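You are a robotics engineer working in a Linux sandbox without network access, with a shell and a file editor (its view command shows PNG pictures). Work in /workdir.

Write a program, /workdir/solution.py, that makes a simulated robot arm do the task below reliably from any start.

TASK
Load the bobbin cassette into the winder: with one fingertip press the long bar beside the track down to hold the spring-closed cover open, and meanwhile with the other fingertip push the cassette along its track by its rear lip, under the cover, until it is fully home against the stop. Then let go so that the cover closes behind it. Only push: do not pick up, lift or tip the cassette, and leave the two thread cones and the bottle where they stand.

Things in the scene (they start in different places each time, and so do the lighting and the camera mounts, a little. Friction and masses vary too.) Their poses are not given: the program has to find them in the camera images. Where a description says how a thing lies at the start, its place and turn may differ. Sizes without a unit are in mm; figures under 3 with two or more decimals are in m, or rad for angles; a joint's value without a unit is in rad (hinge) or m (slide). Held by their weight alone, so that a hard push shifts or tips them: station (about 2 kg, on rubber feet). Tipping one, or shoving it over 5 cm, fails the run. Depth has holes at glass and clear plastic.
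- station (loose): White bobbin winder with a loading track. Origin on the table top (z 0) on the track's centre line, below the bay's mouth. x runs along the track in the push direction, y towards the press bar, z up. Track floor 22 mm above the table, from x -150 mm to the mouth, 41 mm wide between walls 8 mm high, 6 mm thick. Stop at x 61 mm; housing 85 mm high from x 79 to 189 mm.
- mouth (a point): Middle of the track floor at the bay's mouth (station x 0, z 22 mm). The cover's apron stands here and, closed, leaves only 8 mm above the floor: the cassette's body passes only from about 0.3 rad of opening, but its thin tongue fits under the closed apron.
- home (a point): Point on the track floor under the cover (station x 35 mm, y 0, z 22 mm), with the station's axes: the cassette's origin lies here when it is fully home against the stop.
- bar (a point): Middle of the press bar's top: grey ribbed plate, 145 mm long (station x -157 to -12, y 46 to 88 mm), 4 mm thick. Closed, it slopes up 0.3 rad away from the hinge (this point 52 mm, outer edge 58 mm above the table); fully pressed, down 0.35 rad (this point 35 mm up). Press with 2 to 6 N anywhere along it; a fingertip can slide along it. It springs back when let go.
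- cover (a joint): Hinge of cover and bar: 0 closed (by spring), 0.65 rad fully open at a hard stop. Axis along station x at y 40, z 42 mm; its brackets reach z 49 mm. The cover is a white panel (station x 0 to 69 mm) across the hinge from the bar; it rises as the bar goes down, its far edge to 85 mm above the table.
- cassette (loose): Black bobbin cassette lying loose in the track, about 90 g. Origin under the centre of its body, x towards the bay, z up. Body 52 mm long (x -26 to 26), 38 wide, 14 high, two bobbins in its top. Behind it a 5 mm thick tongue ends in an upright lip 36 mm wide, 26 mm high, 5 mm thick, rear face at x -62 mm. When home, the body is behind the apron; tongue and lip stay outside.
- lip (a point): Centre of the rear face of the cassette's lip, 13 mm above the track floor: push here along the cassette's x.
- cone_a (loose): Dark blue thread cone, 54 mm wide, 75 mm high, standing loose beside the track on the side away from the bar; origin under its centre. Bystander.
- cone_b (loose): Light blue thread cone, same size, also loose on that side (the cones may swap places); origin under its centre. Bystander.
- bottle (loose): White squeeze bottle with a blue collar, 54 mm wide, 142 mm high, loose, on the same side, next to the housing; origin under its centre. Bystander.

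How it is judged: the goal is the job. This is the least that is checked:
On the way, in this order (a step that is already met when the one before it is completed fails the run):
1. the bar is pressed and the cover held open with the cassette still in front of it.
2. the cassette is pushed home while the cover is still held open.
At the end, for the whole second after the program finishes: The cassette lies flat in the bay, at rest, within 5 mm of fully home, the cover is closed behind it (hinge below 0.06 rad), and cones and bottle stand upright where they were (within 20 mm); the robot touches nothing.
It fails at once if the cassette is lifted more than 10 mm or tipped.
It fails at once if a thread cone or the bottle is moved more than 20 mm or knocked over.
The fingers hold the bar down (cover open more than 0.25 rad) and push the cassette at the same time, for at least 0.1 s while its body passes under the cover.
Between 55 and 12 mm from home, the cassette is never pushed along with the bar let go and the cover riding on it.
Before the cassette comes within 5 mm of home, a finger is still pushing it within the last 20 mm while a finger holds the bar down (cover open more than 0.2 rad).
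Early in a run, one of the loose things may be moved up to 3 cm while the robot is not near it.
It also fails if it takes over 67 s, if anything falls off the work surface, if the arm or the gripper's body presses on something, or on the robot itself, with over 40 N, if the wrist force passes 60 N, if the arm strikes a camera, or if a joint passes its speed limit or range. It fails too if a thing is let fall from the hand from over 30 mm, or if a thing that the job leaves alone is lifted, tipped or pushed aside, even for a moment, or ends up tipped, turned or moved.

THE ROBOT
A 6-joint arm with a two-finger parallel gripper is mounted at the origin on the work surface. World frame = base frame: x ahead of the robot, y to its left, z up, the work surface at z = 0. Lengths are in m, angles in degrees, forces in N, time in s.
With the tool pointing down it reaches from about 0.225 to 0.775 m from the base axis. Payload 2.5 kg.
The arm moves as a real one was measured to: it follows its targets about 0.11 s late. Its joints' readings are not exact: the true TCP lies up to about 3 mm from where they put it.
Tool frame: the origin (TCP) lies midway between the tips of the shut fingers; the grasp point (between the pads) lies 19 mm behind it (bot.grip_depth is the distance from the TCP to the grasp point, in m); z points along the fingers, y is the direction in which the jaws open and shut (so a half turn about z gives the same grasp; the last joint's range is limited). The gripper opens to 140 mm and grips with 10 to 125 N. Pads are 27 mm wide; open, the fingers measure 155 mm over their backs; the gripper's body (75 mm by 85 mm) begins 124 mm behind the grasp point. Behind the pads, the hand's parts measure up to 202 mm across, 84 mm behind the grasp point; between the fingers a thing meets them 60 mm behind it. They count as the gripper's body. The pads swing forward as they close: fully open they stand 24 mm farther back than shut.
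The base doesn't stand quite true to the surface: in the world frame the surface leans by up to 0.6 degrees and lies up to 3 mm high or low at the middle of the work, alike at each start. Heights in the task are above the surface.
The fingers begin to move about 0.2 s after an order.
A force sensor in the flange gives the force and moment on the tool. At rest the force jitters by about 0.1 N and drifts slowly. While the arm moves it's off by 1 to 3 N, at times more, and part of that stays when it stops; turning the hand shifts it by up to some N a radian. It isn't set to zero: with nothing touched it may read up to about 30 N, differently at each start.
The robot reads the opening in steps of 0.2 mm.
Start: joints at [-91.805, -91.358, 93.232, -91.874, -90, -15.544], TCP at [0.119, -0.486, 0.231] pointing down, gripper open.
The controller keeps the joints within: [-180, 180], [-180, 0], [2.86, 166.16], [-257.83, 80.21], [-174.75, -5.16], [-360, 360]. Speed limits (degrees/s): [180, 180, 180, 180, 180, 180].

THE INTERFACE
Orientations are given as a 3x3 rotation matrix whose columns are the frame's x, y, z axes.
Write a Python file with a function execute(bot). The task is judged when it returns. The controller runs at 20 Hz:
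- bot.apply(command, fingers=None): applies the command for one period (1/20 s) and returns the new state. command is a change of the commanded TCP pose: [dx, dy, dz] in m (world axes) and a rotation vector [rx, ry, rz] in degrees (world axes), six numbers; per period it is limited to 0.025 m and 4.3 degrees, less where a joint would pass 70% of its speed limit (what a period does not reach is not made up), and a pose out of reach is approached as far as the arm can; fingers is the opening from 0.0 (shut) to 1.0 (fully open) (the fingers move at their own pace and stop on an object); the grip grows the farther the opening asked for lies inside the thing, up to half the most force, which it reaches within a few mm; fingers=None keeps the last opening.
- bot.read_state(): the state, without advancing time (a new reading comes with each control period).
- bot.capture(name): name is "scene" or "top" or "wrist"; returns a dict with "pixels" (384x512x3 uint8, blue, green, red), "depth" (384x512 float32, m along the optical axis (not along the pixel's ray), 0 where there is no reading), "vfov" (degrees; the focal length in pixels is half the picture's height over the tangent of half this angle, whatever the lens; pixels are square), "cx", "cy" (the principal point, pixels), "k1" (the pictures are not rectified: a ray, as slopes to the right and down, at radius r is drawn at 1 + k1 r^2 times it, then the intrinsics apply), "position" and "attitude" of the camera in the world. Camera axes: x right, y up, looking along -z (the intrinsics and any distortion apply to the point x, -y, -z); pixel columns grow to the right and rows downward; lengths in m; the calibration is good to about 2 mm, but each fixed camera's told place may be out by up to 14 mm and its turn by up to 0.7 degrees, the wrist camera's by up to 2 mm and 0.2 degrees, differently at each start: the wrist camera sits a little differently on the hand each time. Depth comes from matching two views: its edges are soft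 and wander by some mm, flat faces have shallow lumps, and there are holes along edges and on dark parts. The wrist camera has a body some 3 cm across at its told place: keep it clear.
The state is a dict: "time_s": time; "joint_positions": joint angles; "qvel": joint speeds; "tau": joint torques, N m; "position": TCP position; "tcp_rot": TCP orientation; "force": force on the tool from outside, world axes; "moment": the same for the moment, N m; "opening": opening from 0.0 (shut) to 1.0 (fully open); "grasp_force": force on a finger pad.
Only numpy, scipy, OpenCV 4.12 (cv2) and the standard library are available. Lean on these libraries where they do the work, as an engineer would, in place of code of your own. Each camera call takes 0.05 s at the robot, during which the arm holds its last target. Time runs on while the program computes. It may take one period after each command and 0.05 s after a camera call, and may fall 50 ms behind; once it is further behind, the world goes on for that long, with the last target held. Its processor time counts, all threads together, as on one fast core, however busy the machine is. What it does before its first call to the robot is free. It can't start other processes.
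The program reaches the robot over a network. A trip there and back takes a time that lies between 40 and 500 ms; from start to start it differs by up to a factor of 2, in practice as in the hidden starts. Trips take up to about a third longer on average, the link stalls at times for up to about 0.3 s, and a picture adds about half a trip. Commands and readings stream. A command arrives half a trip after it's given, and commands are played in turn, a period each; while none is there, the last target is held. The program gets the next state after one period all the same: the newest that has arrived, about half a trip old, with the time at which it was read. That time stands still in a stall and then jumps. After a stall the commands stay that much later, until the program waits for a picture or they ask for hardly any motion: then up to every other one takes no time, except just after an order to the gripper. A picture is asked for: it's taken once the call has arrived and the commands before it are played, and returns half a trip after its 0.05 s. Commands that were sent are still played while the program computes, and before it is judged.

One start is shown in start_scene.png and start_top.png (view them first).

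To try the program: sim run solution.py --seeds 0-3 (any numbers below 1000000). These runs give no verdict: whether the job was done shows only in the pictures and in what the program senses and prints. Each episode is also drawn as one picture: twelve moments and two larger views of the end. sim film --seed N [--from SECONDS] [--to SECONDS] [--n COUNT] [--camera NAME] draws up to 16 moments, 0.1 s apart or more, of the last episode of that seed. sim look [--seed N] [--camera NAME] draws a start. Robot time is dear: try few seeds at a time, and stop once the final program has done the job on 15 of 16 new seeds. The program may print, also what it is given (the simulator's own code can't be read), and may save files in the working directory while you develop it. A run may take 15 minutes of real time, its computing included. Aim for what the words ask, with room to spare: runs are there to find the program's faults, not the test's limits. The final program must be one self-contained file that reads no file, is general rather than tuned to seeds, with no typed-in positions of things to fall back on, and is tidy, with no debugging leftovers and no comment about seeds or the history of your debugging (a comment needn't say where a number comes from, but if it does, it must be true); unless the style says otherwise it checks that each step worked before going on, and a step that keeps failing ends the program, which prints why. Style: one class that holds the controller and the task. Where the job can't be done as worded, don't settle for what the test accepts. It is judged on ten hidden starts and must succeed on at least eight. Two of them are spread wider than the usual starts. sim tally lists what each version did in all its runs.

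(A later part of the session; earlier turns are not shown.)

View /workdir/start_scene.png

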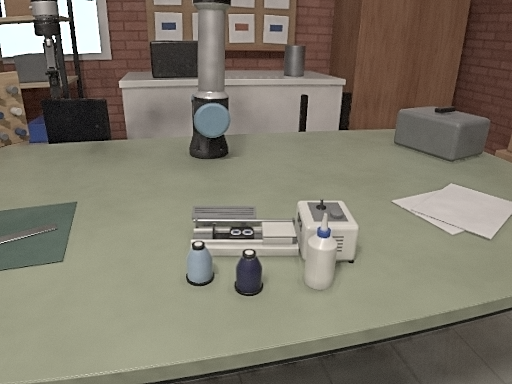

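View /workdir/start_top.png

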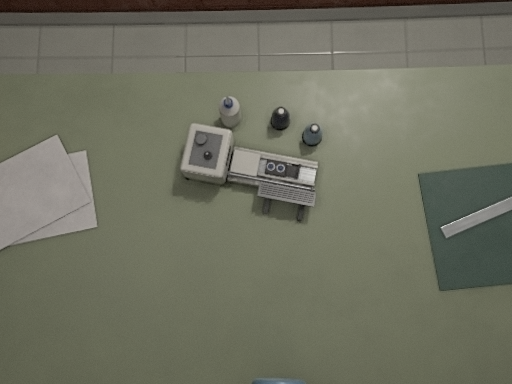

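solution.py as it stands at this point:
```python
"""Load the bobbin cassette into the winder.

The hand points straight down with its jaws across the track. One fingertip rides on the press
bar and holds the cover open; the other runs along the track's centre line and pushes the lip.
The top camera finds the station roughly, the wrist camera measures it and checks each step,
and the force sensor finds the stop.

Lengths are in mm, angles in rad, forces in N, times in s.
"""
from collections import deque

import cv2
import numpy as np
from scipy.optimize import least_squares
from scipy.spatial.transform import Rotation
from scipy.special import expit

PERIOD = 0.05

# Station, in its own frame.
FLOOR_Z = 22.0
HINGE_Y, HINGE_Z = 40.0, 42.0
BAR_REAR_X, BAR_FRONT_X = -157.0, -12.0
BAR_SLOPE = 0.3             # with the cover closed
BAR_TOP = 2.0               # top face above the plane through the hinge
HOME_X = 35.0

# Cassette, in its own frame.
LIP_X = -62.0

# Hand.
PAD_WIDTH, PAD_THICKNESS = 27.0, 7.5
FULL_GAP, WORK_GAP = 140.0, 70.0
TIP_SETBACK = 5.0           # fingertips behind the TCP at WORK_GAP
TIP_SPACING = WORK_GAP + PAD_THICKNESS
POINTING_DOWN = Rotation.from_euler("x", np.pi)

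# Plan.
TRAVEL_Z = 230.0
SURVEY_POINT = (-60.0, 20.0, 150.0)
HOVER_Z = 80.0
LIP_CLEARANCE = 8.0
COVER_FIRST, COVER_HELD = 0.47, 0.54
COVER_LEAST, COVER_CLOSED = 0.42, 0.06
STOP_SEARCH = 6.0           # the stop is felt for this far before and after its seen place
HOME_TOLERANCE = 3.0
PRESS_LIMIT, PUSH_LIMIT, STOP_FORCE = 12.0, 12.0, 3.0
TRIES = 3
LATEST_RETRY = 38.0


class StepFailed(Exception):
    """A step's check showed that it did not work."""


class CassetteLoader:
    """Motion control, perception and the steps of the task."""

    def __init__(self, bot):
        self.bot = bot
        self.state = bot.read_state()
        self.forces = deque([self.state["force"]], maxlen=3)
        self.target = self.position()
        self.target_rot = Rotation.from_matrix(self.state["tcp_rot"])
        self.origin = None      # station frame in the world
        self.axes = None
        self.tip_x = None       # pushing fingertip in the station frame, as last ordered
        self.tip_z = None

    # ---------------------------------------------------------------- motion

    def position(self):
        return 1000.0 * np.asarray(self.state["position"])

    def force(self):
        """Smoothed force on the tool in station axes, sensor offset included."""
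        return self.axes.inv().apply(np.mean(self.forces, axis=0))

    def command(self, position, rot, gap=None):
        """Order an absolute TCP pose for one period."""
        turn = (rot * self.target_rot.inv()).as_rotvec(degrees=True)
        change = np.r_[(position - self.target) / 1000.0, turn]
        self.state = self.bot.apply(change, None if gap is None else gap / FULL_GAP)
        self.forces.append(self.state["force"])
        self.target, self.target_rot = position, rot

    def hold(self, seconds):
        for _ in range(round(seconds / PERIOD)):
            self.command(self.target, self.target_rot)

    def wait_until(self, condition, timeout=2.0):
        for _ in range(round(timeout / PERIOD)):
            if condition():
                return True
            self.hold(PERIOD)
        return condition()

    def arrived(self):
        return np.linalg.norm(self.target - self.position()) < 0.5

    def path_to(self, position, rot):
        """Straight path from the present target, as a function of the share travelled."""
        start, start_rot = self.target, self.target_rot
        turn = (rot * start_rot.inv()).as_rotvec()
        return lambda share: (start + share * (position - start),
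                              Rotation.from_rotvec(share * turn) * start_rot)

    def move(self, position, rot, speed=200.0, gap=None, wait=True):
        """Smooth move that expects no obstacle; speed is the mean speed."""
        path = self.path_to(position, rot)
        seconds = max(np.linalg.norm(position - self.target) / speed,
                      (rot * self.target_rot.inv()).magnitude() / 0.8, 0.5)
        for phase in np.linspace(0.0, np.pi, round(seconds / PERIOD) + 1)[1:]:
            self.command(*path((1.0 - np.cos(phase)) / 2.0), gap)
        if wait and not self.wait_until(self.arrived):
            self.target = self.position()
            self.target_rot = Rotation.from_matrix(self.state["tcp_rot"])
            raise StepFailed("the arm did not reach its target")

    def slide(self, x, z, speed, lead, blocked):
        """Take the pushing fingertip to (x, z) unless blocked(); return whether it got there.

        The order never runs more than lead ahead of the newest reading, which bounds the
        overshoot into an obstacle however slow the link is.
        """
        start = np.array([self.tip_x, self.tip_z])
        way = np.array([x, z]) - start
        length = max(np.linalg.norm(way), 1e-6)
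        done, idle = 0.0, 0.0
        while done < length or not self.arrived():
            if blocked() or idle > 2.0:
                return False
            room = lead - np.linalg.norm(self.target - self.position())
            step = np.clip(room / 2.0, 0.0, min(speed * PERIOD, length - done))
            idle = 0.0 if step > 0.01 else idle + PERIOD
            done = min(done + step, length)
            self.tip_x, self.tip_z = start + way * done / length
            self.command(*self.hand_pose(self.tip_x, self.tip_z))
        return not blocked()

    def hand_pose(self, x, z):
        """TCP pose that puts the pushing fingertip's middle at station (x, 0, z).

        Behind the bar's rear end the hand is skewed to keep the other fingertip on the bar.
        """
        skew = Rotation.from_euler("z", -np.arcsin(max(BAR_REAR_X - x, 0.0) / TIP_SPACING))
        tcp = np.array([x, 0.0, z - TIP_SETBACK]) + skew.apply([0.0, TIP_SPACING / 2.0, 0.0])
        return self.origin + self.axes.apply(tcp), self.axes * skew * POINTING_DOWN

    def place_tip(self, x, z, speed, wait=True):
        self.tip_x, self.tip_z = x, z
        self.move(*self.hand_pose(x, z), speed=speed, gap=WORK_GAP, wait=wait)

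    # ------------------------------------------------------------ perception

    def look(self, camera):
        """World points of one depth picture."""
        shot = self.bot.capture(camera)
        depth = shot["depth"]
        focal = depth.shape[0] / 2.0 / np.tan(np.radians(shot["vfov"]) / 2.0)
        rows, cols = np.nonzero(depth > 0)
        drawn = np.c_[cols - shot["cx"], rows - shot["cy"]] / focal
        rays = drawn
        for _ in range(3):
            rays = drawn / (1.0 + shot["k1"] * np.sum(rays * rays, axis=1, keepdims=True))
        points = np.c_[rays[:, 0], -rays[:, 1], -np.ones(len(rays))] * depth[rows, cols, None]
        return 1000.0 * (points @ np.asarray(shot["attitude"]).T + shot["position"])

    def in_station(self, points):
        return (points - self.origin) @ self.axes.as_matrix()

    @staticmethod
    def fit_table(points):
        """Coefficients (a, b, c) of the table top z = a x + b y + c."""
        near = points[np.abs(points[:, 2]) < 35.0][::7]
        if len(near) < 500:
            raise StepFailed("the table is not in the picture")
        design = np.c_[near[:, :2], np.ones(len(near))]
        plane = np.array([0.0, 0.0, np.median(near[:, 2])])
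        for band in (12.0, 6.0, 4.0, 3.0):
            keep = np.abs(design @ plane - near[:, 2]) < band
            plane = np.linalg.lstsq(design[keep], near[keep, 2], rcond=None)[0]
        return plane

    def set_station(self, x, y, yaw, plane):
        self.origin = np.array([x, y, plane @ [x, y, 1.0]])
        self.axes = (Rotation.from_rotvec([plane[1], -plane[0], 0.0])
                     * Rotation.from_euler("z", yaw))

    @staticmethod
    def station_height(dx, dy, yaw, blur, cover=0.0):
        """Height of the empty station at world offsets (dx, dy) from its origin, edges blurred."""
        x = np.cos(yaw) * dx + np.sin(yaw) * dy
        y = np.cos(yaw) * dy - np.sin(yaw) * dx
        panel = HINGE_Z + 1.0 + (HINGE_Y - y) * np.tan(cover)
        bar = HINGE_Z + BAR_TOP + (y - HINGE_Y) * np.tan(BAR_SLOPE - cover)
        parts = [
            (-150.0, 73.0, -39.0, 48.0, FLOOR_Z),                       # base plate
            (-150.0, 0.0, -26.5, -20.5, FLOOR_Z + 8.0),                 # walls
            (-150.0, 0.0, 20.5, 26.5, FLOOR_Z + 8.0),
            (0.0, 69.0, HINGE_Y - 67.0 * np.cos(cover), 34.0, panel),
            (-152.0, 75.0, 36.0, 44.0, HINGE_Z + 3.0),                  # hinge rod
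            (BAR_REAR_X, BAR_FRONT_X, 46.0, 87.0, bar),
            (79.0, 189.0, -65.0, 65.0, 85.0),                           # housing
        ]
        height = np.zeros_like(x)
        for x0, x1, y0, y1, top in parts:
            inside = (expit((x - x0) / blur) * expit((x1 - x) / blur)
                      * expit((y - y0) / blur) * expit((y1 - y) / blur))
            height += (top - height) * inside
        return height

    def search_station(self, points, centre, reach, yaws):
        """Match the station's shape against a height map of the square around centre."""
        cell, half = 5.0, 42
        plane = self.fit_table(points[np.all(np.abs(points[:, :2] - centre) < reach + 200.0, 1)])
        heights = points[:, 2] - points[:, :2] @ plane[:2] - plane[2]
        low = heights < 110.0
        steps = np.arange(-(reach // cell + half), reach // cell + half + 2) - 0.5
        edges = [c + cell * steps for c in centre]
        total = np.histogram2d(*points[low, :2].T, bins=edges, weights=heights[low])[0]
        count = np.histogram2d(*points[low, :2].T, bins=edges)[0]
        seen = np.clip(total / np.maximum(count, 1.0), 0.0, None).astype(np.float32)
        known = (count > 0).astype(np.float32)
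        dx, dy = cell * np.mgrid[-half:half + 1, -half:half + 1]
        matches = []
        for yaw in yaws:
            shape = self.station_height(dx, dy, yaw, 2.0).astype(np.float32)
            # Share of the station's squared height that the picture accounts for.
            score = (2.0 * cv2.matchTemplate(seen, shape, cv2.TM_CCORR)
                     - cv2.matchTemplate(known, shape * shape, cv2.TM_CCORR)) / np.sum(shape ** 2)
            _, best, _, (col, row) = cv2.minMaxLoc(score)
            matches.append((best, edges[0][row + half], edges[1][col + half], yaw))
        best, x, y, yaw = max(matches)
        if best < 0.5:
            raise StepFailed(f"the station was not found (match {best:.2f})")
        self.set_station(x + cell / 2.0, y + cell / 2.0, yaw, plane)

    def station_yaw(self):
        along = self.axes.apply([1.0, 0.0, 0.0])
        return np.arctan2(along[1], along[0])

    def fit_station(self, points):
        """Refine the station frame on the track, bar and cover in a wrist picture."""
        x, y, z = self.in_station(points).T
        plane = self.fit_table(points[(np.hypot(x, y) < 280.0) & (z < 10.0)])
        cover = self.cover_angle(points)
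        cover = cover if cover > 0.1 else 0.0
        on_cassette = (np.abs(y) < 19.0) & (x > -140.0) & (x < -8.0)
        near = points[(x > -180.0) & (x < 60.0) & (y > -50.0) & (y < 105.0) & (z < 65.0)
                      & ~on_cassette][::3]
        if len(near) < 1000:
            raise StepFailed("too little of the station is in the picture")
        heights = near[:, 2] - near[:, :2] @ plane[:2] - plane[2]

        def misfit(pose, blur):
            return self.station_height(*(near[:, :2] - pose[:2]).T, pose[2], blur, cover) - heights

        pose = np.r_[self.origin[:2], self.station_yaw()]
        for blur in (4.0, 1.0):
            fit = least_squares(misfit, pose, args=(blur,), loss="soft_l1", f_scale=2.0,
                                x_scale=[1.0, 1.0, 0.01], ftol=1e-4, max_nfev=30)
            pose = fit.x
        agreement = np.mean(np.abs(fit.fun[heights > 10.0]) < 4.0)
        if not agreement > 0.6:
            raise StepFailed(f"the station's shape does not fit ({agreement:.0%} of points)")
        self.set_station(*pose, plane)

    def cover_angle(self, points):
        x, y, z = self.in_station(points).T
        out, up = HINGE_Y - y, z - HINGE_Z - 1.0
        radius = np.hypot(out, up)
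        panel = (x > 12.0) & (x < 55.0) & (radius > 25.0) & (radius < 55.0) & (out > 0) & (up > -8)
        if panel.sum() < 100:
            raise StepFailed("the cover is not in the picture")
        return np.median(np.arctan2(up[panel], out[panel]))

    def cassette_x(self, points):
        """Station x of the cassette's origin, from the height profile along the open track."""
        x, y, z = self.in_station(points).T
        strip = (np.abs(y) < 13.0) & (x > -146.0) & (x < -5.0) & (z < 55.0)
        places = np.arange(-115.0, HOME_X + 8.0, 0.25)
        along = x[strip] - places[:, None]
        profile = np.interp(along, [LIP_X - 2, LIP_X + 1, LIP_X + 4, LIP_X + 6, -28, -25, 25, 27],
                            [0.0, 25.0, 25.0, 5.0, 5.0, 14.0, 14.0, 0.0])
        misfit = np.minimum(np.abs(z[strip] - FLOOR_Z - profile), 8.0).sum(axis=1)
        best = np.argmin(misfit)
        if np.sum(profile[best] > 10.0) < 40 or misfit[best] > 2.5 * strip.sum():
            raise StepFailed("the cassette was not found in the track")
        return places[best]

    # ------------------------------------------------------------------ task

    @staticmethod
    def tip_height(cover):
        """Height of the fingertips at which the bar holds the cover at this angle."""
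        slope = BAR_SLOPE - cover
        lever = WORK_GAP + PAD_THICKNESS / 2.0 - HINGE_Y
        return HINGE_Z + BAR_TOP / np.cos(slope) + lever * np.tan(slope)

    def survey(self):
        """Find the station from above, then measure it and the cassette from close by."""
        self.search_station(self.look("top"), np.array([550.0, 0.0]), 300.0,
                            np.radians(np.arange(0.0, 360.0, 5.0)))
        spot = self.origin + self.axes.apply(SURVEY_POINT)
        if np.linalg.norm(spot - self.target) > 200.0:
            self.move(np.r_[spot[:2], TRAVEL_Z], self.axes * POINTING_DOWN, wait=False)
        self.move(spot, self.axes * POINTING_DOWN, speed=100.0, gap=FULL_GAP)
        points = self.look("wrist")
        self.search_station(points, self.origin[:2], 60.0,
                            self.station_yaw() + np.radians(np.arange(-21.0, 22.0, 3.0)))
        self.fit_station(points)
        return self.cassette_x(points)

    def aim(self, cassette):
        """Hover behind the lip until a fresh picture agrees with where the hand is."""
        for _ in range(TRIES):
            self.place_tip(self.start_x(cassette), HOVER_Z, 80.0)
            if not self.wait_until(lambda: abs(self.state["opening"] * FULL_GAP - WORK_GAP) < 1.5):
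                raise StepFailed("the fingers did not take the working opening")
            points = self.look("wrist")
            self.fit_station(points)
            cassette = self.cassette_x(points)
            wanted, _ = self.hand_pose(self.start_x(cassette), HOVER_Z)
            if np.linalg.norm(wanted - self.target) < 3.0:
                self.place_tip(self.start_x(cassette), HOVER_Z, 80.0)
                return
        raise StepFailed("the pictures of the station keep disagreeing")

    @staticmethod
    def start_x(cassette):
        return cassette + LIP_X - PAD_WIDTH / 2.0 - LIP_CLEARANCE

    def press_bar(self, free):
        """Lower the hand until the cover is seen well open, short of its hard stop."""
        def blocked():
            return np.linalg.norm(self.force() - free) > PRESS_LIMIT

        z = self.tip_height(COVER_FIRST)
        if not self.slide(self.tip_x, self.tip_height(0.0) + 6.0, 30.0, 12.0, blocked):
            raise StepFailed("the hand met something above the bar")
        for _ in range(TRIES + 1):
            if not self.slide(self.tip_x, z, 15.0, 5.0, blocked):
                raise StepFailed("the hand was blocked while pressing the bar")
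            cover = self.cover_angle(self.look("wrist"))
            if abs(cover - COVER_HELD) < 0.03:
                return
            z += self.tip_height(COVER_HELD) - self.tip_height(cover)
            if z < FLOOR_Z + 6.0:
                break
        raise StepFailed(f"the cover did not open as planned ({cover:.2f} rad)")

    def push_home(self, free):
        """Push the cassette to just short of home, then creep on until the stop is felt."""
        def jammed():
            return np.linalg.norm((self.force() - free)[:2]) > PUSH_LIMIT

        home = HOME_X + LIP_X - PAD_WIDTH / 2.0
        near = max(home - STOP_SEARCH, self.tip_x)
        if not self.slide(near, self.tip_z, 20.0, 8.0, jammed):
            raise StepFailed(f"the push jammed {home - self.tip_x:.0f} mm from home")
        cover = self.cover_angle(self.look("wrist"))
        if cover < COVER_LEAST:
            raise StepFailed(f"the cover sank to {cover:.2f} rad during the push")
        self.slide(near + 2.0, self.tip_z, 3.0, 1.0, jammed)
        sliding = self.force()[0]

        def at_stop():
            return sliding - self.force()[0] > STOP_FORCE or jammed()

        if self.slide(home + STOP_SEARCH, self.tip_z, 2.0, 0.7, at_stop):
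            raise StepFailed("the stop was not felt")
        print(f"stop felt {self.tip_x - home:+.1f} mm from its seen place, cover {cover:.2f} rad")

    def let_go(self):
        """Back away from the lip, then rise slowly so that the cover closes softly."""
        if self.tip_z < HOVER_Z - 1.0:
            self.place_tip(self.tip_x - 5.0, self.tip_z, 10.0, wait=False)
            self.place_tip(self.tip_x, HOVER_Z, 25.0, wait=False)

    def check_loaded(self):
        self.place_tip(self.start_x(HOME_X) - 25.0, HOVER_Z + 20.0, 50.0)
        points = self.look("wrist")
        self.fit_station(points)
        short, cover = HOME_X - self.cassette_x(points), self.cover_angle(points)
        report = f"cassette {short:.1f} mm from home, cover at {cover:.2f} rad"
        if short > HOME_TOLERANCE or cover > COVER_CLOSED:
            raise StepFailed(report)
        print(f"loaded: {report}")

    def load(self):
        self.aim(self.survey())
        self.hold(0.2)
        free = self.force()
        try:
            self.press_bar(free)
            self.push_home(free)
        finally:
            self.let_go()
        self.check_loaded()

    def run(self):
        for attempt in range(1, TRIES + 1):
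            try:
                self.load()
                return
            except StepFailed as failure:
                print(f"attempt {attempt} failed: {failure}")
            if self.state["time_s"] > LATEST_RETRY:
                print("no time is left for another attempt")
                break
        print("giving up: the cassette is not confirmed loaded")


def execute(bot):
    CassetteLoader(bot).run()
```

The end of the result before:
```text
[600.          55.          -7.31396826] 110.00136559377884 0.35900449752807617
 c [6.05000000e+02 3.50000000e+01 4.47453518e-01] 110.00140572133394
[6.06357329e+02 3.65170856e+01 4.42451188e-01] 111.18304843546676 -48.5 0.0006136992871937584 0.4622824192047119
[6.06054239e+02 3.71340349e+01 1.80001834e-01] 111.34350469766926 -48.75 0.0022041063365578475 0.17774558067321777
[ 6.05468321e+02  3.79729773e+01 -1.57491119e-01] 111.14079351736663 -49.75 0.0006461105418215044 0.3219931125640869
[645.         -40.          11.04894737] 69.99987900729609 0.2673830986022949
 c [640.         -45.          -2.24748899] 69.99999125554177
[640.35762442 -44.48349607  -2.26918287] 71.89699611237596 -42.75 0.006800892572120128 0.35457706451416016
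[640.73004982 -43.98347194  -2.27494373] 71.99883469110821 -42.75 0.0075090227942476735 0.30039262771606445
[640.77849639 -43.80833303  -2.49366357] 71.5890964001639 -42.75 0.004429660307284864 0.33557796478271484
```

```bash
cd /workdir; cat > tail.py <<'E'


import pickle
class Spy:
    def __init__(s,b): s.b=b;s.log=[];s.shots=[];s.L=None
    def read_state(s): return s.b.read_state()
    def apply(s,c,f=None):
        st=s.b.apply(c,f);L=s.L
        if L.tip_x is not None:
            s.log.append(np.r_[st['time_s'],L.tip_x,L.tip_z,L.in_station(1e3*np.array(st['position'])),L.axes.inv().apply(st['force']),st['opening']*140,st['grasp_force']])
        return st
    def capture(s,n):
        r=s.b.capture(n);s.shots.append((s.L.state['time_s'],n,r));return r
def execute(bot):
    np.set_printoptions(precision=1,suppress=True)
    sp=Spy(bot);L=sp.L=CassetteLoader(sp)
    def wrap(n):
        f=getattr(L,n)
        def g(*a):
            r=f(*a);print('  %.1f'%L.state['time_s'],n,'' if r is None else round(float(r),3),*((L.origin,round(np.degrees(L.station_yaw()),2)) if 'station' in n else ()));return r
        setattr(L,n,g)
    for n in('search_station','fit_station','cassette_x','cover_angle'):wrap(n)
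    L.run()
    L.hold(.5);sp.capture('wrist')
    n='d/r_%d_%d.pkl'%tuple(L.origin[:2]);print(n)
    pickle.dump((np.array(sp.log),sp.shots,L.origin,L.axes.as_matrix()),open(n,'wb'))
E
cat solution.py tail.py > dev.py; sim run dev.py --seeds 1-2
```

```text
seed 1: ran (50.11 s, 1.89 s of it while the program computed)
  peaks (forces smoothed over 0.04 s; joint_speed as a share of its limit): {'wrist_N': 6.47, 'joint_speed': 0.6}
  printed:
      0.0 search_station  [600.   55.   -7.3] 110.0
      5.4 search_station  [605.   35.    0.4] 110.0
      5.4 cover_angle 0.0
      5.4 fit_station  [606.2  36.7   0.4] 111.29
      5.4 cassette_x -48.5
      7.6 cover_angle -0.018
      7.6 fit_station  [605.3  38.1  -0.3] 111.18
      7.6 cassette_x -49.75
      12.0 cover_angle 0.422
      13.0 cover_angle 0.53
    attempt 1 failed: the push jammed 6 mm from home
      22.6 search_station  [595.   55.   -7.2] 110.0
      24.2 search_station  [605.   35.    0.4] 110.0
      24.2 cover_angle 0.248
      24.2 fit_station  [606.3  36.7   0.4] 110.99
      24.2 cassette_x 30.0
      26.0 cover_angle 0.248
      26.0 fit_station  [606.2  36.9   0. ] 111.17
      26.0 cassette_x 29.0
      30.4 cover_angle 0.42
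    attempt 2 failed: the hand was blocked while pressing the bar
      35.4 search_station  [600.   55.   -7.1] 110.0
      36.9 search_station  [605.   35.    0.4] 110.0
      36.9 cover_angle 0.247
      36.9 fit_station  [606.3  36.8   0.4] 110.98
      36.9 cassette_x 29.5
      38.7 cover_angle 0.247
      38.7 fit_station  [606.2  36.8   0. ] 111.05
      38.7 cassette_x 29.5
      42.9 cover_angle 0.419
    attempt 3 failed: the hand was blocked while pressing the bar
    no time is left for another attempt
    giving up: the cassette is not confirmed loaded
    d/r_606_36.pkl
seed 2: ran (40.8 s, 1.32 s of it while the program computed)
  peaks (forces smoothed over 0.04 s; joint_speed as a share of its limit): {'wrist_N': 7.5, 'joint_speed': 0.22}
  printed:
      0.0 search_station  [645. -40.  11.] 70.0
      4.8 search_station  [640.  -45.   -2.3] 70.0
      4.8 cover_angle 0.009
      4.8 fit_station  [640.2 -44.6  -2.3] 71.74
      4.8 cassette_x -42.5
      7.4 cover_angle -0.0
      7.4 fit_station  [640.7 -43.7  -2.5] 71.73
      7.4 cassette_x -42.75
      12.5 cover_angle 0.504
      13.4 cover_angle 0.535
    attempt 1 failed: the push jammed 6 mm from home
      23.7 search_station  [645.  -40.   11.1] 70.0
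      25.6 search_station  [640.  -45.   -2.3] 70.0
      25.6 cover_angle 0.294
      25.6 fit_station  [640.4 -44.3  -2.3] 71.62
      25.6 cassette_x 27.25
      27.9 cover_angle 0.285
      27.9 fit_station  [640.5 -44.4  -2.3] 71.69
      27.9 cassette_x 28.0
      33.7 cover_angle 0.501
    attempt 2 failed: the hand was blocked while pressing the bar
    no time is left for another attempt
    giving up: the cassette is not confirmed loaded
    d/r_640_-44.pkl
seed 1 drawn, picture: /workdir/pics/film_5_1.png
seed 2 drawn, picture: /workdir/pics/film_5_2.png
2 run
```

```bash
cd /workdir; cat > lg.py <<'E'
import pickle,sys,numpy as np
np.set_printoptions(precision=2,suppress=True,linewidth=200,threshold=100000)
l=pickle.load(open(sys.argv[1],'rb'))[0];a,b,n=map(float,sys.argv[2:5])
l[:,3+3:9]-=l[np.argmax(l[:,2]<79),6:9];l[:,3]-=l[:,1];l[:,5]-=l[:,2]-5;l[:,4]-=38.75
print('t x z | ex ey ez | F | gap grasp');print(l[(l[:,0]>a)&(l[:,0]<b)][::int(n)])
E
python3 lg.py d/r_606_36.pkl 9 22 4; python3 lg.py d/r_640_-44.pkl 10 22 5; python3 -c "
import pickle,cv2,numpy as np
r=[]
for f in('d/r_606_36.pkl','d/r_640_-44.pkl'):
  s=[x[2]['pixels'][20:300,130:400] for x in pickle.load(open(f,'rb'))[1] if x[1]=='wrist'];r.append(np.hstack([s[1],s[3],s[5],s[6]]))
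cv2.imwrite('m.png',cv2.resize(np.vstack(r),None,fx=1.8,fy=1.8,interpolation=cv2.INTER_CUBIC))"
```

View /workdir/m.png

```text
t x z | ex ey ez | F | gap grasp
[[   9.03 -133.25   77.      0.      0.      3.      0.04   -0.06   -0.25   70.05    0.  ]
 [   9.22 -133.25   71.     -0.06   -0.08    8.19    0.16   -0.52    0.16   70.05    0.  ]
 [   9.43 -133.25   65.16   -0.01   -0.01    8.48   -0.09    0.34   -0.93   70.05    0.  ]
 [   9.62 -133.25   60.53    0.      0.      7.42    0.29   -0.16    0.12   70.05    0.  ]
 [   9.81 -133.25   60.53    0.      0.01    1.97   -0.36    0.61   -0.12   70.05    0.  ]
 [  10.03 -133.25   59.03    0.01    0.02    1.51   -0.19    0.76   -0.95   70.05    0.  ]
 [  10.22 -133.25   56.14   -0.03   -0.03    4.06   -0.61    0.13   -1.1    70.05    0.  ]
 [  10.43 -133.25   54.13    0.01   -0.      3.23   -0.2    -0.05   -0.13   70.05    0.  ]
 [  10.62 -133.25   51.3    -0.04    0.07    3.93    0.29    0.22    1.61   70.05    0.9 ]
 [  10.82 -133.25   49.08   -0.11    0.11    3.63   -0.13    1.34    2.01   70.05    1.03]
 [  11.03 -133.25   46.47   -0.13    0.15    3.73   -0.03    1.28    1.9    70.05    1.15]
 [  11.22 -133.25   44.11   -0.14    0.18    3.73   -0.35    2.21    2.71   70.05    1.27]
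 [  11.4  -133.25   41.5    -0.15    0.25    4.04   -0.52    2.5     2.66   70.05    1.39]
 [  11.62 -133.25   39.33   -0.15    0.24    3.58   -0.09    3.13    2.54   70.05    1.71]
 [  11.82 -133.25   38.24   -0.15    0.23    2.28   -0.38    3.14    2.61   70.05    1.88]
 [  12.03 -133.25   38.24   -0.15    0.19    0.34   -0.86    2.27    2.82   70.05    1.94]
 [  12.57 -133.25   35.24   -0.14    0.16    3.19   -0.69    2.4     3.17   70.05    1.94]
 [  12.78 -133.25   34.17   -0.14    0.07    2.41    0.25    2.06    3.65   70.05    2.08]
 [  12.96 -133.25   34.17   -0.14   -0.08    0.52    0.05    0.22    3.71   70.05    2.1 ]
 [  13.47 -130.25   34.17   -3.13   -0.13    0.34    0.06    0.64    3.84   70.05    2.1 ]
 [  13.68 -126.25   34.17   -6.31   -0.09    0.54   -4.86    0.61    3.32   70.05    2.03]
 [  13.88 -122.72   34.17   -6.03   -0.04    0.54   -4.62    0.85    2.79   70.05    2.05]
 [  14.07 -118.97   34.17   -6.58   -0.05    0.55   -4.74    1.27    3.59   70.05    2.06]
 [  14.29 -115.56   34.17   -5.84   -0.04    0.56   -4.28    0.95    3.63   70.05    2.16]
 [  14.47 -111.85   34.17   -6.36   -0.05    0.56   -4.6     1.32    2.81   70.05    2.17]
 [  14.69 -108.29   34.17   -5.95   -0.06    0.56   -5.08    0.84    3.26   70.05    2.18]
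 [  14.88 -104.67   34.17   -6.39   -0.07    0.58   -4.8     0.74    3.45   70.05    2.2 ]
 [  15.09 -101.09   34.17   -5.98   -0.08    0.59   -5.83    1.37    4.05   70.05    2.2 ]
 [  15.28  -97.49   34.17   -6.16   -0.09    0.58   -4.92    1.25    2.83   70.05    2.23]
 [  15.48  -93.99   34.17   -6.03   -0.09    0.59   -5.63    1.06    3.8    70.05    2.24]
 [  15.68  -90.67   34.17   -6.02   -0.09    0.58   -4.77    1.27    3.19   70.05    2.24]
 [  15.87  -87.12   34.17   -6.58   -0.09    0.58   -5.09    1.81    3.29   70.05    2.22]
 [  16.08  -83.88   34.17   -6.17   -0.1     0.58   -5.63    1.56    3.77   70.05    2.23]
 [  16.28  -80.39   34.17   -6.34   -0.09    0.58   -4.94    1.12    3.41   70.05    2.23]
 [  16.49  -77.12   34.17   -6.01   -0.1     0.57   -4.83    1.37    3.81   70.05    2.23]
 [  16.69  -73.59   34.17   -6.18   -0.1     0.56   -5.31    1.29    4.28   70.05    2.22]
 [  16.88  -70.31   34.17   -6.2    -0.11    0.57   -5.38    1.09    3.44   70.05    2.22]
 [  17.07  -66.77   34.17   -6.58   -0.11    0.56   -5.15    1.37    3.49   70.05    2.22]
 [  17.29  -63.47   34.17   -6.12   -0.11    0.56   -5.38    1.14    3.68   70.05    2.22]
 [  17.47  -60.1    34.17   -6.53   -0.11    0.55   -5.14    0.6     3.73   70.05    2.22]
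 [  17.69  -56.69   34.17   -6.19   -0.11    0.54   -4.64    0.66    2.89   70.05    2.22]
 [  17.88  -53.35   34.17   -6.47   -0.12    0.55   -5.01    0.74    3.84   70.05    2.21]
 [  18.09  -49.87   34.17   -6.15   -0.11    0.54   -5.43    0.93    3.71   70.05    2.21]
 [  18.28  -46.5    34.17   -6.42   -0.12    0.54   -5.57    0.8     4.3    70.05    2.21]
 [  18.48  -46.5    34.17   -2.82   -0.12    0.54   -5.14    1.48    3.78   70.05    2.21]
 [  18.68  -46.5    34.17   -0.98   -0.12    0.54   -5.37    0.66    3.53   70.05    2.19]
 [  18.88  -46.5    34.17   -0.94   -0.12    0.54   -5.54    0.76    3.22   70.05    2.17]
 [  19.07  -46.5    34.17   -0.94   -0.13    0.53   -5.75    0.72    3.35   70.05    2.17]
 [  19.29  -46.5    34.17   -0.94   -0.12    0.53   -5.47    0.71    3.15   70.05    2.17]
 [  19.48  -46.5    34.17   -0.94   -0.12    0.53   -5.94    0.87    3.11   70.05    2.17]
 [  19.68  -46.5    34.17   -0.94   -0.12    0.53   -5.55    1.04    3.03   70.05    2.16]
 [  19.89  -46.5    34.17   -0.93   -0.13    0.53   -5.32    0.77    3.     70.05    2.16]
 [  20.07  -46.5    34.17   -0.94   -0.13    0.53   -5.75    1.02    3.25   70.05    2.16]
 [  20.28  -46.5    34.17   -0.93   -0.12    0.53   -5.5     1.06    3.32   70.05    2.16]
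 [  20.49  -51.5    34.17    4.06   -0.12    0.53   -5.47    0.73    3.47   70.05    2.16]
 [  20.68  -51.5    34.17    3.79   -0.1     0.46   -3.16    0.98    3.59   70.05    2.06]
 [  20.89  -51.5    80.      2.3    -0.09  -45.71    3.31    1.32    2.93   70.05    2.07]
 [  21.07  -51.5    80.      0.69   -0.05  -45.73    3.7     0.91    3.49   70.05    2.01]
 [  21.29  -51.5    80.      0.52    0.09  -44.48    3.37    1.42    2.74   70.05    1.92]
 [  21.48  -51.5    80.      0.35    0.25  -41.02    3.01    3.24    2.14   70.05    1.72]
 [  21.69  -51.5    80.      0.1     0.07  -35.01    0.05    0.2    -0.56   70.05    0.  ]
 [  21.88  -51.5    80.      0.      0.    -28.23   -0.12    0.08   -0.8    70.05    0.  ]]
t x z | ex ey ez | F | gap grasp
[[  10.06 -126.25   60.53    0.      0.06    0.36    0.11    0.13    0.3    70.05    0.  ]
 [  10.28 -126.25   56.78    0.      0.      3.75    0.36    0.01    0.04   70.05    0.  ]
 [  10.57 -126.25   54.83   -0.01   -0.01    3.65   -0.06   -0.04   -0.17   70.05    0.  ]
 [  10.82 -126.25   51.79   -0.02    0.11    4.07   -0.02    1.19    2.73   70.05    0.99]
 [  11.05 -126.25   49.48   -0.01    0.13    3.97    0.05    1.58    2.84   70.05    1.14]
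 [  11.32 -126.25   46.85   -0.02    0.17    4.09    0.07    2.66    4.11   70.05    1.27]
 [  11.57 -126.25   44.44   -0.01    0.25    3.73   -0.28    3.8     3.04   70.05    1.44]
 [  11.82 -126.25   41.8    -0.01    0.32    3.9    -0.02    3.26    4.02   70.05    1.61]
 [  12.07 -126.25   39.22    0.01    0.29    3.76    0.05    2.99    3.8    70.05    1.99]
 [  12.32 -126.25   38.24    0.01    0.22    2.26    0.14    2.78    4.07   70.05    2.13]
 [  12.99 -126.25   37.49    0.01    0.06    0.92   -0.      1.93    4.43   70.05    2.19]
 [  13.26 -126.25   36.99    0.01    0.05    1.39    0.34    2.35    4.74   70.05    2.21]
 [  13.91 -124.25   36.99   -1.99   -0.05    0.24    0.01    1.75    4.51   70.05    2.24]
 [  14.18 -119.25   36.99   -6.81   -0.05    0.25   -2.14    1.55    4.42   70.05    2.21]
 [  14.43 -116.49   36.99   -5.8    -0.15    0.33   -4.93    1.47    4.05   70.05    2.17]
 [  14.68 -111.92   36.99   -6.74   -0.17    0.35   -4.73    0.9     4.23   70.05    2.19]
 [  14.93 -108.72   36.99   -6.34   -0.18    0.34   -5.26    1.7     4.11   70.05    2.38]
 [  15.18 -104.66   36.99   -6.72   -0.19    0.35   -5.25    2.32    4.33   70.05    2.4 ]
 [  15.43 -101.12   36.99   -6.49   -0.21    0.37   -4.88    0.84    5.1    70.05    2.41]
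 [  15.67  -97.41   36.99   -6.73   -0.2     0.37   -4.66    1.21    5.1    70.05    2.42]
 [  15.92  -93.89   36.99   -6.5    -0.22    0.38   -4.6     2.21    5.31   70.05    2.43]
 [  16.19  -90.11   36.99   -6.45   -0.22    0.37   -5.      0.94    5.33   70.05    2.45]
 [  16.44  -86.55   36.99   -6.13   -0.23    0.39   -4.95    1.03    4.45   70.05    2.46]
 [  16.68  -82.66   36.99   -6.69   -0.24    0.39   -5.63    1.39    4.88   70.05    2.47]
 [  16.79  -79.96   36.99   -7.71   -0.24    0.4    -6.06    1.02    4.54   70.05    2.46]
 [  17.18  -76.17   36.99   -7.     -0.24    0.38   -6.16    1.47    4.26   70.05    2.44]
 [  17.43  -73.57   36.99   -6.57   -0.24    0.38   -5.9     1.43    4.31   70.05    2.46]
 [  17.68  -69.74   36.99   -6.68   -0.25    0.39   -5.48    1.07    4.68   70.05    2.46]
 [  17.93  -66.69   36.99   -6.6    -0.25    0.39   -5.8     1.59    4.88   70.05    2.47]
 [  18.18  -63.07   36.99   -6.63   -0.24    0.38   -5.09    1.05    5.42   70.05    2.46]
 [  18.44  -59.85   36.99   -6.55   -0.25    0.38   -5.24    1.53    5.76   70.05    2.45]
 [  18.68  -56.55   36.99   -6.43   -0.23    0.37   -5.55    0.62    4.84   70.05    2.46]
 [  18.89  -53.35   36.99   -6.92   -0.25    0.38   -4.87    1.33    5.04   70.05    2.46]
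 [  19.18  -50.5    36.99   -5.84   -0.24    0.37   -5.02    1.64    4.36   70.05    2.45]
 [  19.43  -46.83   36.99   -7.03   -0.23    0.36   -5.21    1.08    4.7    70.05    2.44]
 [  19.68  -46.5    36.99   -4.35   -0.24    0.37   -5.79    1.52    4.76   70.05    2.44]
 [  19.93  -46.5    36.99   -1.17   -0.24    0.37   -5.13    1.28    4.24   70.05    2.44]
 [  20.19  -46.5    36.99   -0.84   -0.23    0.36   -5.13    1.04    4.07   70.05    2.41]
 [  20.43  -46.5    36.99   -0.84   -0.23    0.35   -5.03    1.19    4.54   70.05    2.41]
 [  20.69  -46.5    36.99   -0.84   -0.24    0.36   -5.17    1.26    3.97   70.05    2.41]
 [  20.93  -46.5    36.99   -0.83   -0.24    0.35   -4.95    0.96    4.1    70.05    2.41]
 [  21.18  -46.5    36.99   -0.83   -0.23    0.36   -5.06    1.24    4.42   70.05    2.4 ]
 [  21.43  -46.5    36.99   -0.84   -0.24    0.35   -5.09    1.15    4.08   70.05    2.4 ]
 [  21.67  -51.5    36.99    4.17   -0.23    0.35   -5.22    1.52    4.63   70.05    2.4 ]
 [  21.93  -51.5    36.99    3.93   -0.23    0.35   -3.4     0.58    3.88   70.05    2.2 ]]
```

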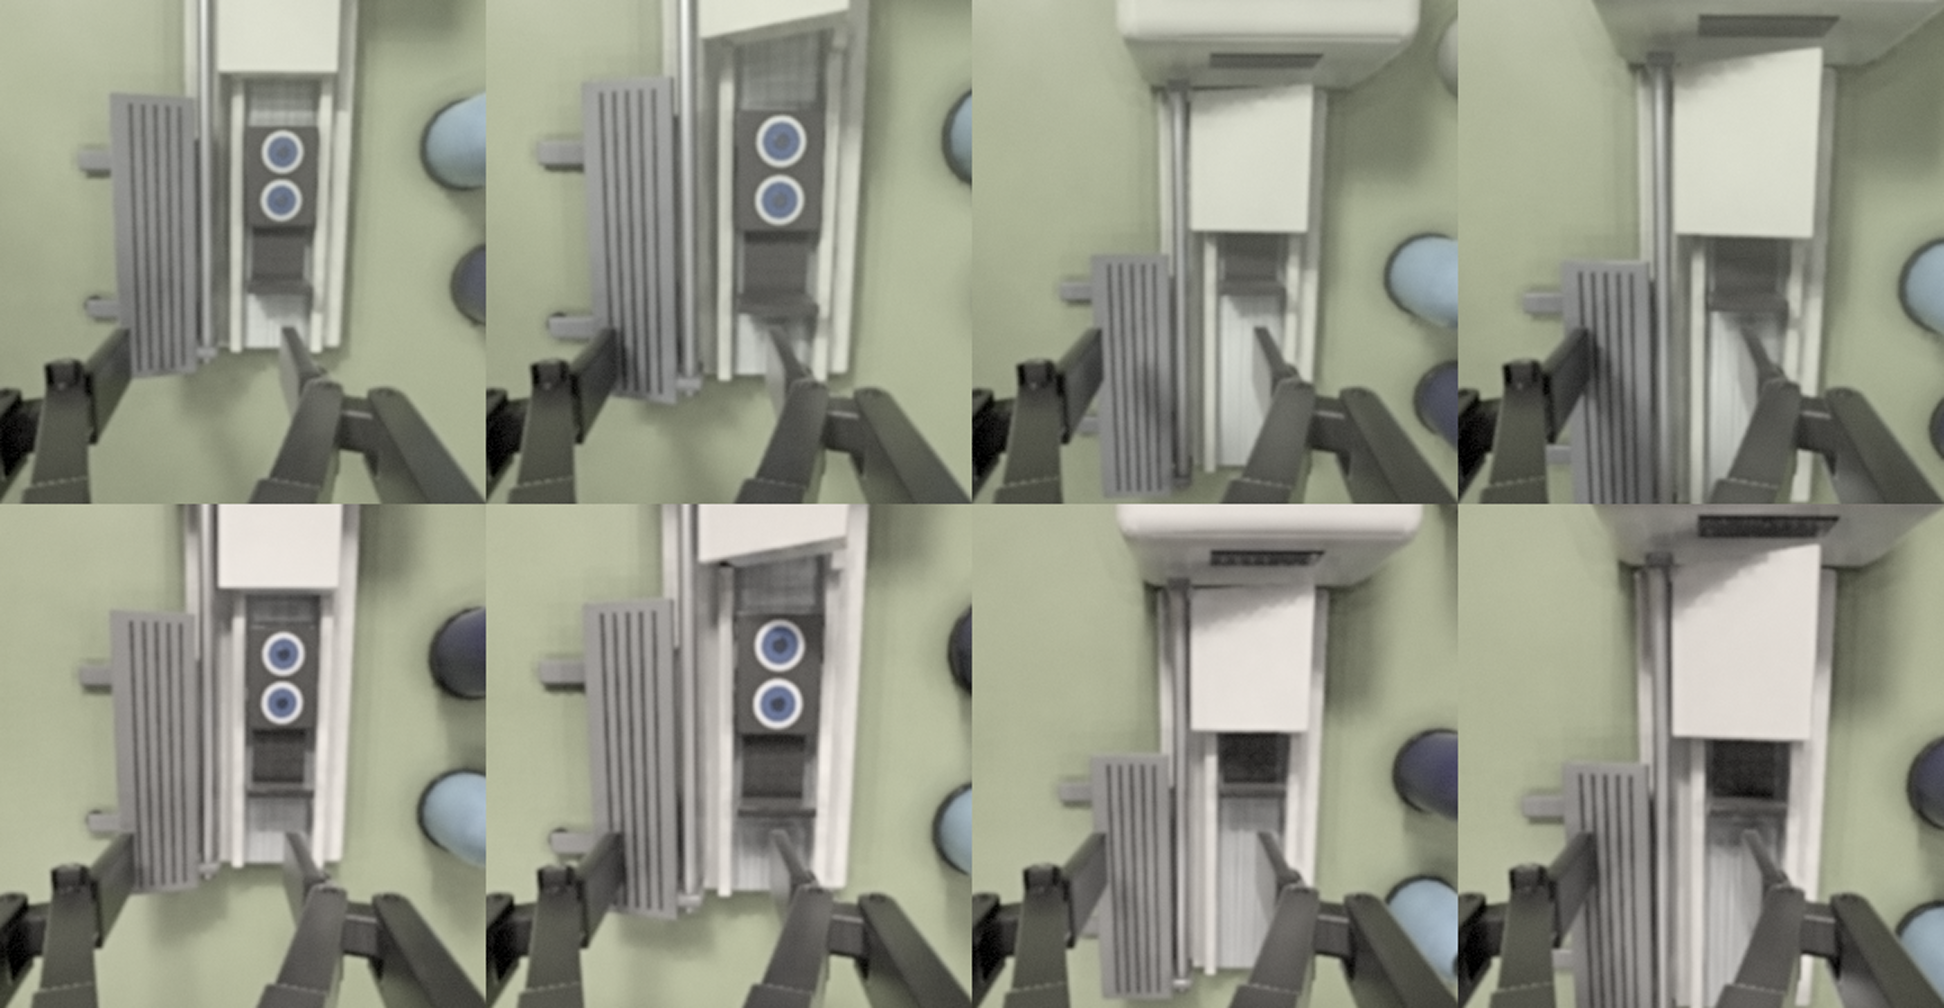

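```bash
cd /workdir; python3 - <<'E'
s=open('solution.py').read()
def rep(a,b):
    global s
    assert s.count(a)==1,a
    s=s.replace(a,b)
rep('''PRESS_LIMIT, PUSH_LIMIT, STOP_FORCE = 12.0, 12.0, 3.0
''','''FORCE_LIMIT = 15.0
STOP_FORCE = 2.5            # on top of the fingertip's drag on the bar
''')
a=s.index('    def slide(');b=s.index('    def hand_pose')
s=s[:a]+'''    def slide(self, x, z, speed, lead, blocked):
        """Order the pushing fingertip to (x, z) unless blocked(); return whether it got through.

        The order never runs more than lead ahead of the newest reading, which bounds the
        overshoot into an obstacle however slow the link is.
        """
        start = np.array([self.tip_x, self.tip_z])
        way = np.array([x, z]) - start
        length = max(np.linalg.norm(way), 1e-6)
        direction = np.array([way[0], 0.0, way[1]]) / length
        done, idle = 0.0, 0.0
        while done < length:
            if blocked() or idle > 2.0:
                return False
            room = lead - self.lag() @ direction
            step = np.clip(room / 2.0, 0.0, speed * PERIOD)
            idle = 0.0 if step > 0.01 else idle + PERIOD
            done = min(done + step, length)
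            self.tip_x, self.tip_z = start + way * done / length
            self.command(*self.hand_pose(self.tip_x, self.tip_z))
        return True

'''+s[b:]
rep('''    def arrived(self):
        return np.linalg.norm(self.target - self.position()) < 0.5

''','')
rep('''    def command(self''','''    def lag(self):
        """How far the TCP's reading is behind its order, in station axes."""
        return self.axes.inv().apply(self.target - self.position())

    def command(self''')
a=s.index('    def path_to');b=s.index('            self.target = self.position()\n            self.target_rot')
s=s[:a]+'''    def move(self, position, rot, speed=200.0, gap=None, wait=True):
        """Smooth straight move that expects no obstacle; speed is the mean speed."""
        start, start_rot = self.target, self.target_rot
        turn = (rot * start_rot.inv()).as_rotvec()
        seconds = max(np.linalg.norm(position - start) / speed, np.linalg.norm(turn) / 0.75, 0.5)
        for phase in np.linspace(0.0, np.pi, round(seconds / PERIOD) + 1)[1:]:
            share = (1.0 - np.cos(phase)) / 2.0
            self.command(start + share * (position - start),
                         Rotation.from_rotvec(share * turn) * start_rot, gap)
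        if wait and not self.wait_until(lambda: np.linalg.norm(self.lag()) < 1.0):
'''+s[b:]
rep('''        """World points of one depth picture."""
''','''        """World points of one depth picture, taken once the arm has come to rest."""
        self.hold(0.25)
''')
rep('''        self.search_station(self.look("top"), np.array([550.0, 0.0]), 300.0,
                            np.radians(np.arange(0.0, 360.0, 5.0)))
''','''        if not self.measured:
            self.search_station(self.look("top"), WORK_AREA_CENTRE, WORK_AREA_REACH,
                                np.radians(np.arange(0.0, 360.0, 5.0)))
''')
rep('''TRAVEL_Z = 230.0
''','''WORK_AREA_CENTRE, WORK_AREA_REACH = (500.0, 0.0), 330.0     # searched in the top picture
TRAVEL_Z = 230.0
''')
rep('''        self.axes = None
''','''        self.axes = None
        self.measured = False   # whether the wrist camera has confirmed that frame
''')
rep('''        self.set_station(*pose, plane)
''','''        self.set_station(*pose, plane)
        self.measured = True
''')
rep('> PRESS_LIMIT','> FORCE_LIMIT');rep('> PUSH_LIMIT','> FORCE_LIMIT')
rep('30.0, 12.0, blocked','30.0, 15.0, blocked');rep('15.0, 5.0, blocked','15.0, 7.0, blocked');rep('20.0, 8.0, jammed','20.0, 12.0, jammed')
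a=s.index('        self.slide(near + 2.0');b=s.index('            raise StepFailed("the stop was not felt")')
s=s[:a]+'''        self.hold(0.25)
        drag, bend = self.force()[0], self.lag()[0]

        def at_stop():
            return drag - self.force()[0] > STOP_FORCE

        # The arm yields under load, so a short lead also caps the force on the stop.
        if self.slide(home + STOP_SEARCH, self.tip_z, 2.0, bend + 0.8, at_stop):
'''+s[b:]
rep('''        self.hold(0.2)
        free''','''        self.hold(0.25)
        free''')
rep('maxlen=3','maxlen=4')
open('solution.py','w').write(s)
E
cat solution.py tail.py > dev.py; sim run dev.py --seeds 1-3
```

```text
seed 1: ran (31.29 s, 2.01 s of it while the program computed)
  peaks (forces smoothed over 0.04 s; joint_speed as a share of its limit): {'wrist_N': 10.05, 'joint_speed': 0.57}
  printed:
      0.2 search_station  [600.   55.   -7.3] 110.0
      7.1 search_station  [605.   35.    0.4] 110.0
      7.1 cover_angle 0.001
      7.1 fit_station  [606.3  36.9   0.4] 111.29
      7.1 cassette_x -48.5
      9.6 cover_angle -0.018
      9.6 fit_station  [605.5  37.9  -0.3] 111.1
      9.6 cassette_x -49.5
      13.6 cover_angle 0.42
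      14.5 cover_angle 0.529
      19.5 cover_angle 0.528
    stop felt +3.1 mm from its seen place, cover 0.53 rad
      28.5 cover_angle 0.01
      28.5 fit_station  [606.   37.2   0.1] 111.18
      28.5 cassette_x 36.25
      28.5 cover_angle 0.002
    loaded: cassette -1.2 mm from home, cover at 0.00 rad
    d/r_606_37.pkl
seed 2: ran (32.8 s, 2.32 s of it while the program computed)
  peaks (forces smoothed over 0.04 s; joint_speed as a share of its limit): {'wrist_N': 11.4, 'joint_speed': 0.21}
  printed:
      0.0 search_station  [645.  -40.   11.3] 70.0
      6.8 search_station  [640.  -45.   -2.3] 70.0
      6.8 cover_angle 0.008
      6.8 fit_station  [640.3 -44.5  -2.3] 71.78
      6.8 cassette_x -42.75
      9.7 cover_angle 0.0
      9.7 fit_station  [640.7 -43.9  -2.5] 71.71
      9.7 cassette_x -42.5
      13.9 cover_angle 0.504
      14.7 cover_angle 0.538
      19.5 cover_angle 0.547
    stop felt +4.1 mm from its seen place, cover 0.55 rad
      29.8 cover_angle 0.01
      29.8 fit_station  [640.8 -44.3  -2.3] 71.61
      29.8 cassette_x 36.25
      29.8 cover_angle 0.006
    loaded: cassette -1.2 mm from home, cover at 0.01 rad
    d/r_640_-44.pkl
seed 3: ran (33.26 s, 2.28 s of it while the program computed)
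  peaks (forces smoothed over 0.04 s; joint_speed as a share of its limit): {'wrist_N': 10.95, 'joint_speed': 0.21}
  printed:
      0.1 search_station  [515.   80.    5.3] 95.0
      7.3 search_station  [515.   85.    2.2] 95.0
      7.3 cover_angle -0.002
      7.3 fit_station  [513.6  85.8   2.3] 94.37
      7.3 cassette_x -53.75
      10.2 cover_angle -0.026
      10.2 fit_station  [513.7  86.5   1.3] 94.3
      10.2 cassette_x -54.5
      14.3 cover_angle 0.383
      15.5 cover_angle 0.528
      20.9 cover_angle 0.537
    stop felt +2.6 mm from its seen place, cover 0.54 rad
      30.3 cover_angle 0.01
      30.3 fit_station  [514.   86.    1.7] 94.25
      30.3 cassette_x 36.5
      30.3 cover_angle -0.0
    loaded: cassette -1.5 mm from home, cover at -0.00 rad
    d/r_514_86.pkl
seed 1 drawn, picture: /workdir/pics/film_8_1.png
seed 2 drawn, picture: /workdir/pics/film_8_2.png
seed 3 drawn, picture: /workdir/pics/film_8_3.png
3 run
```

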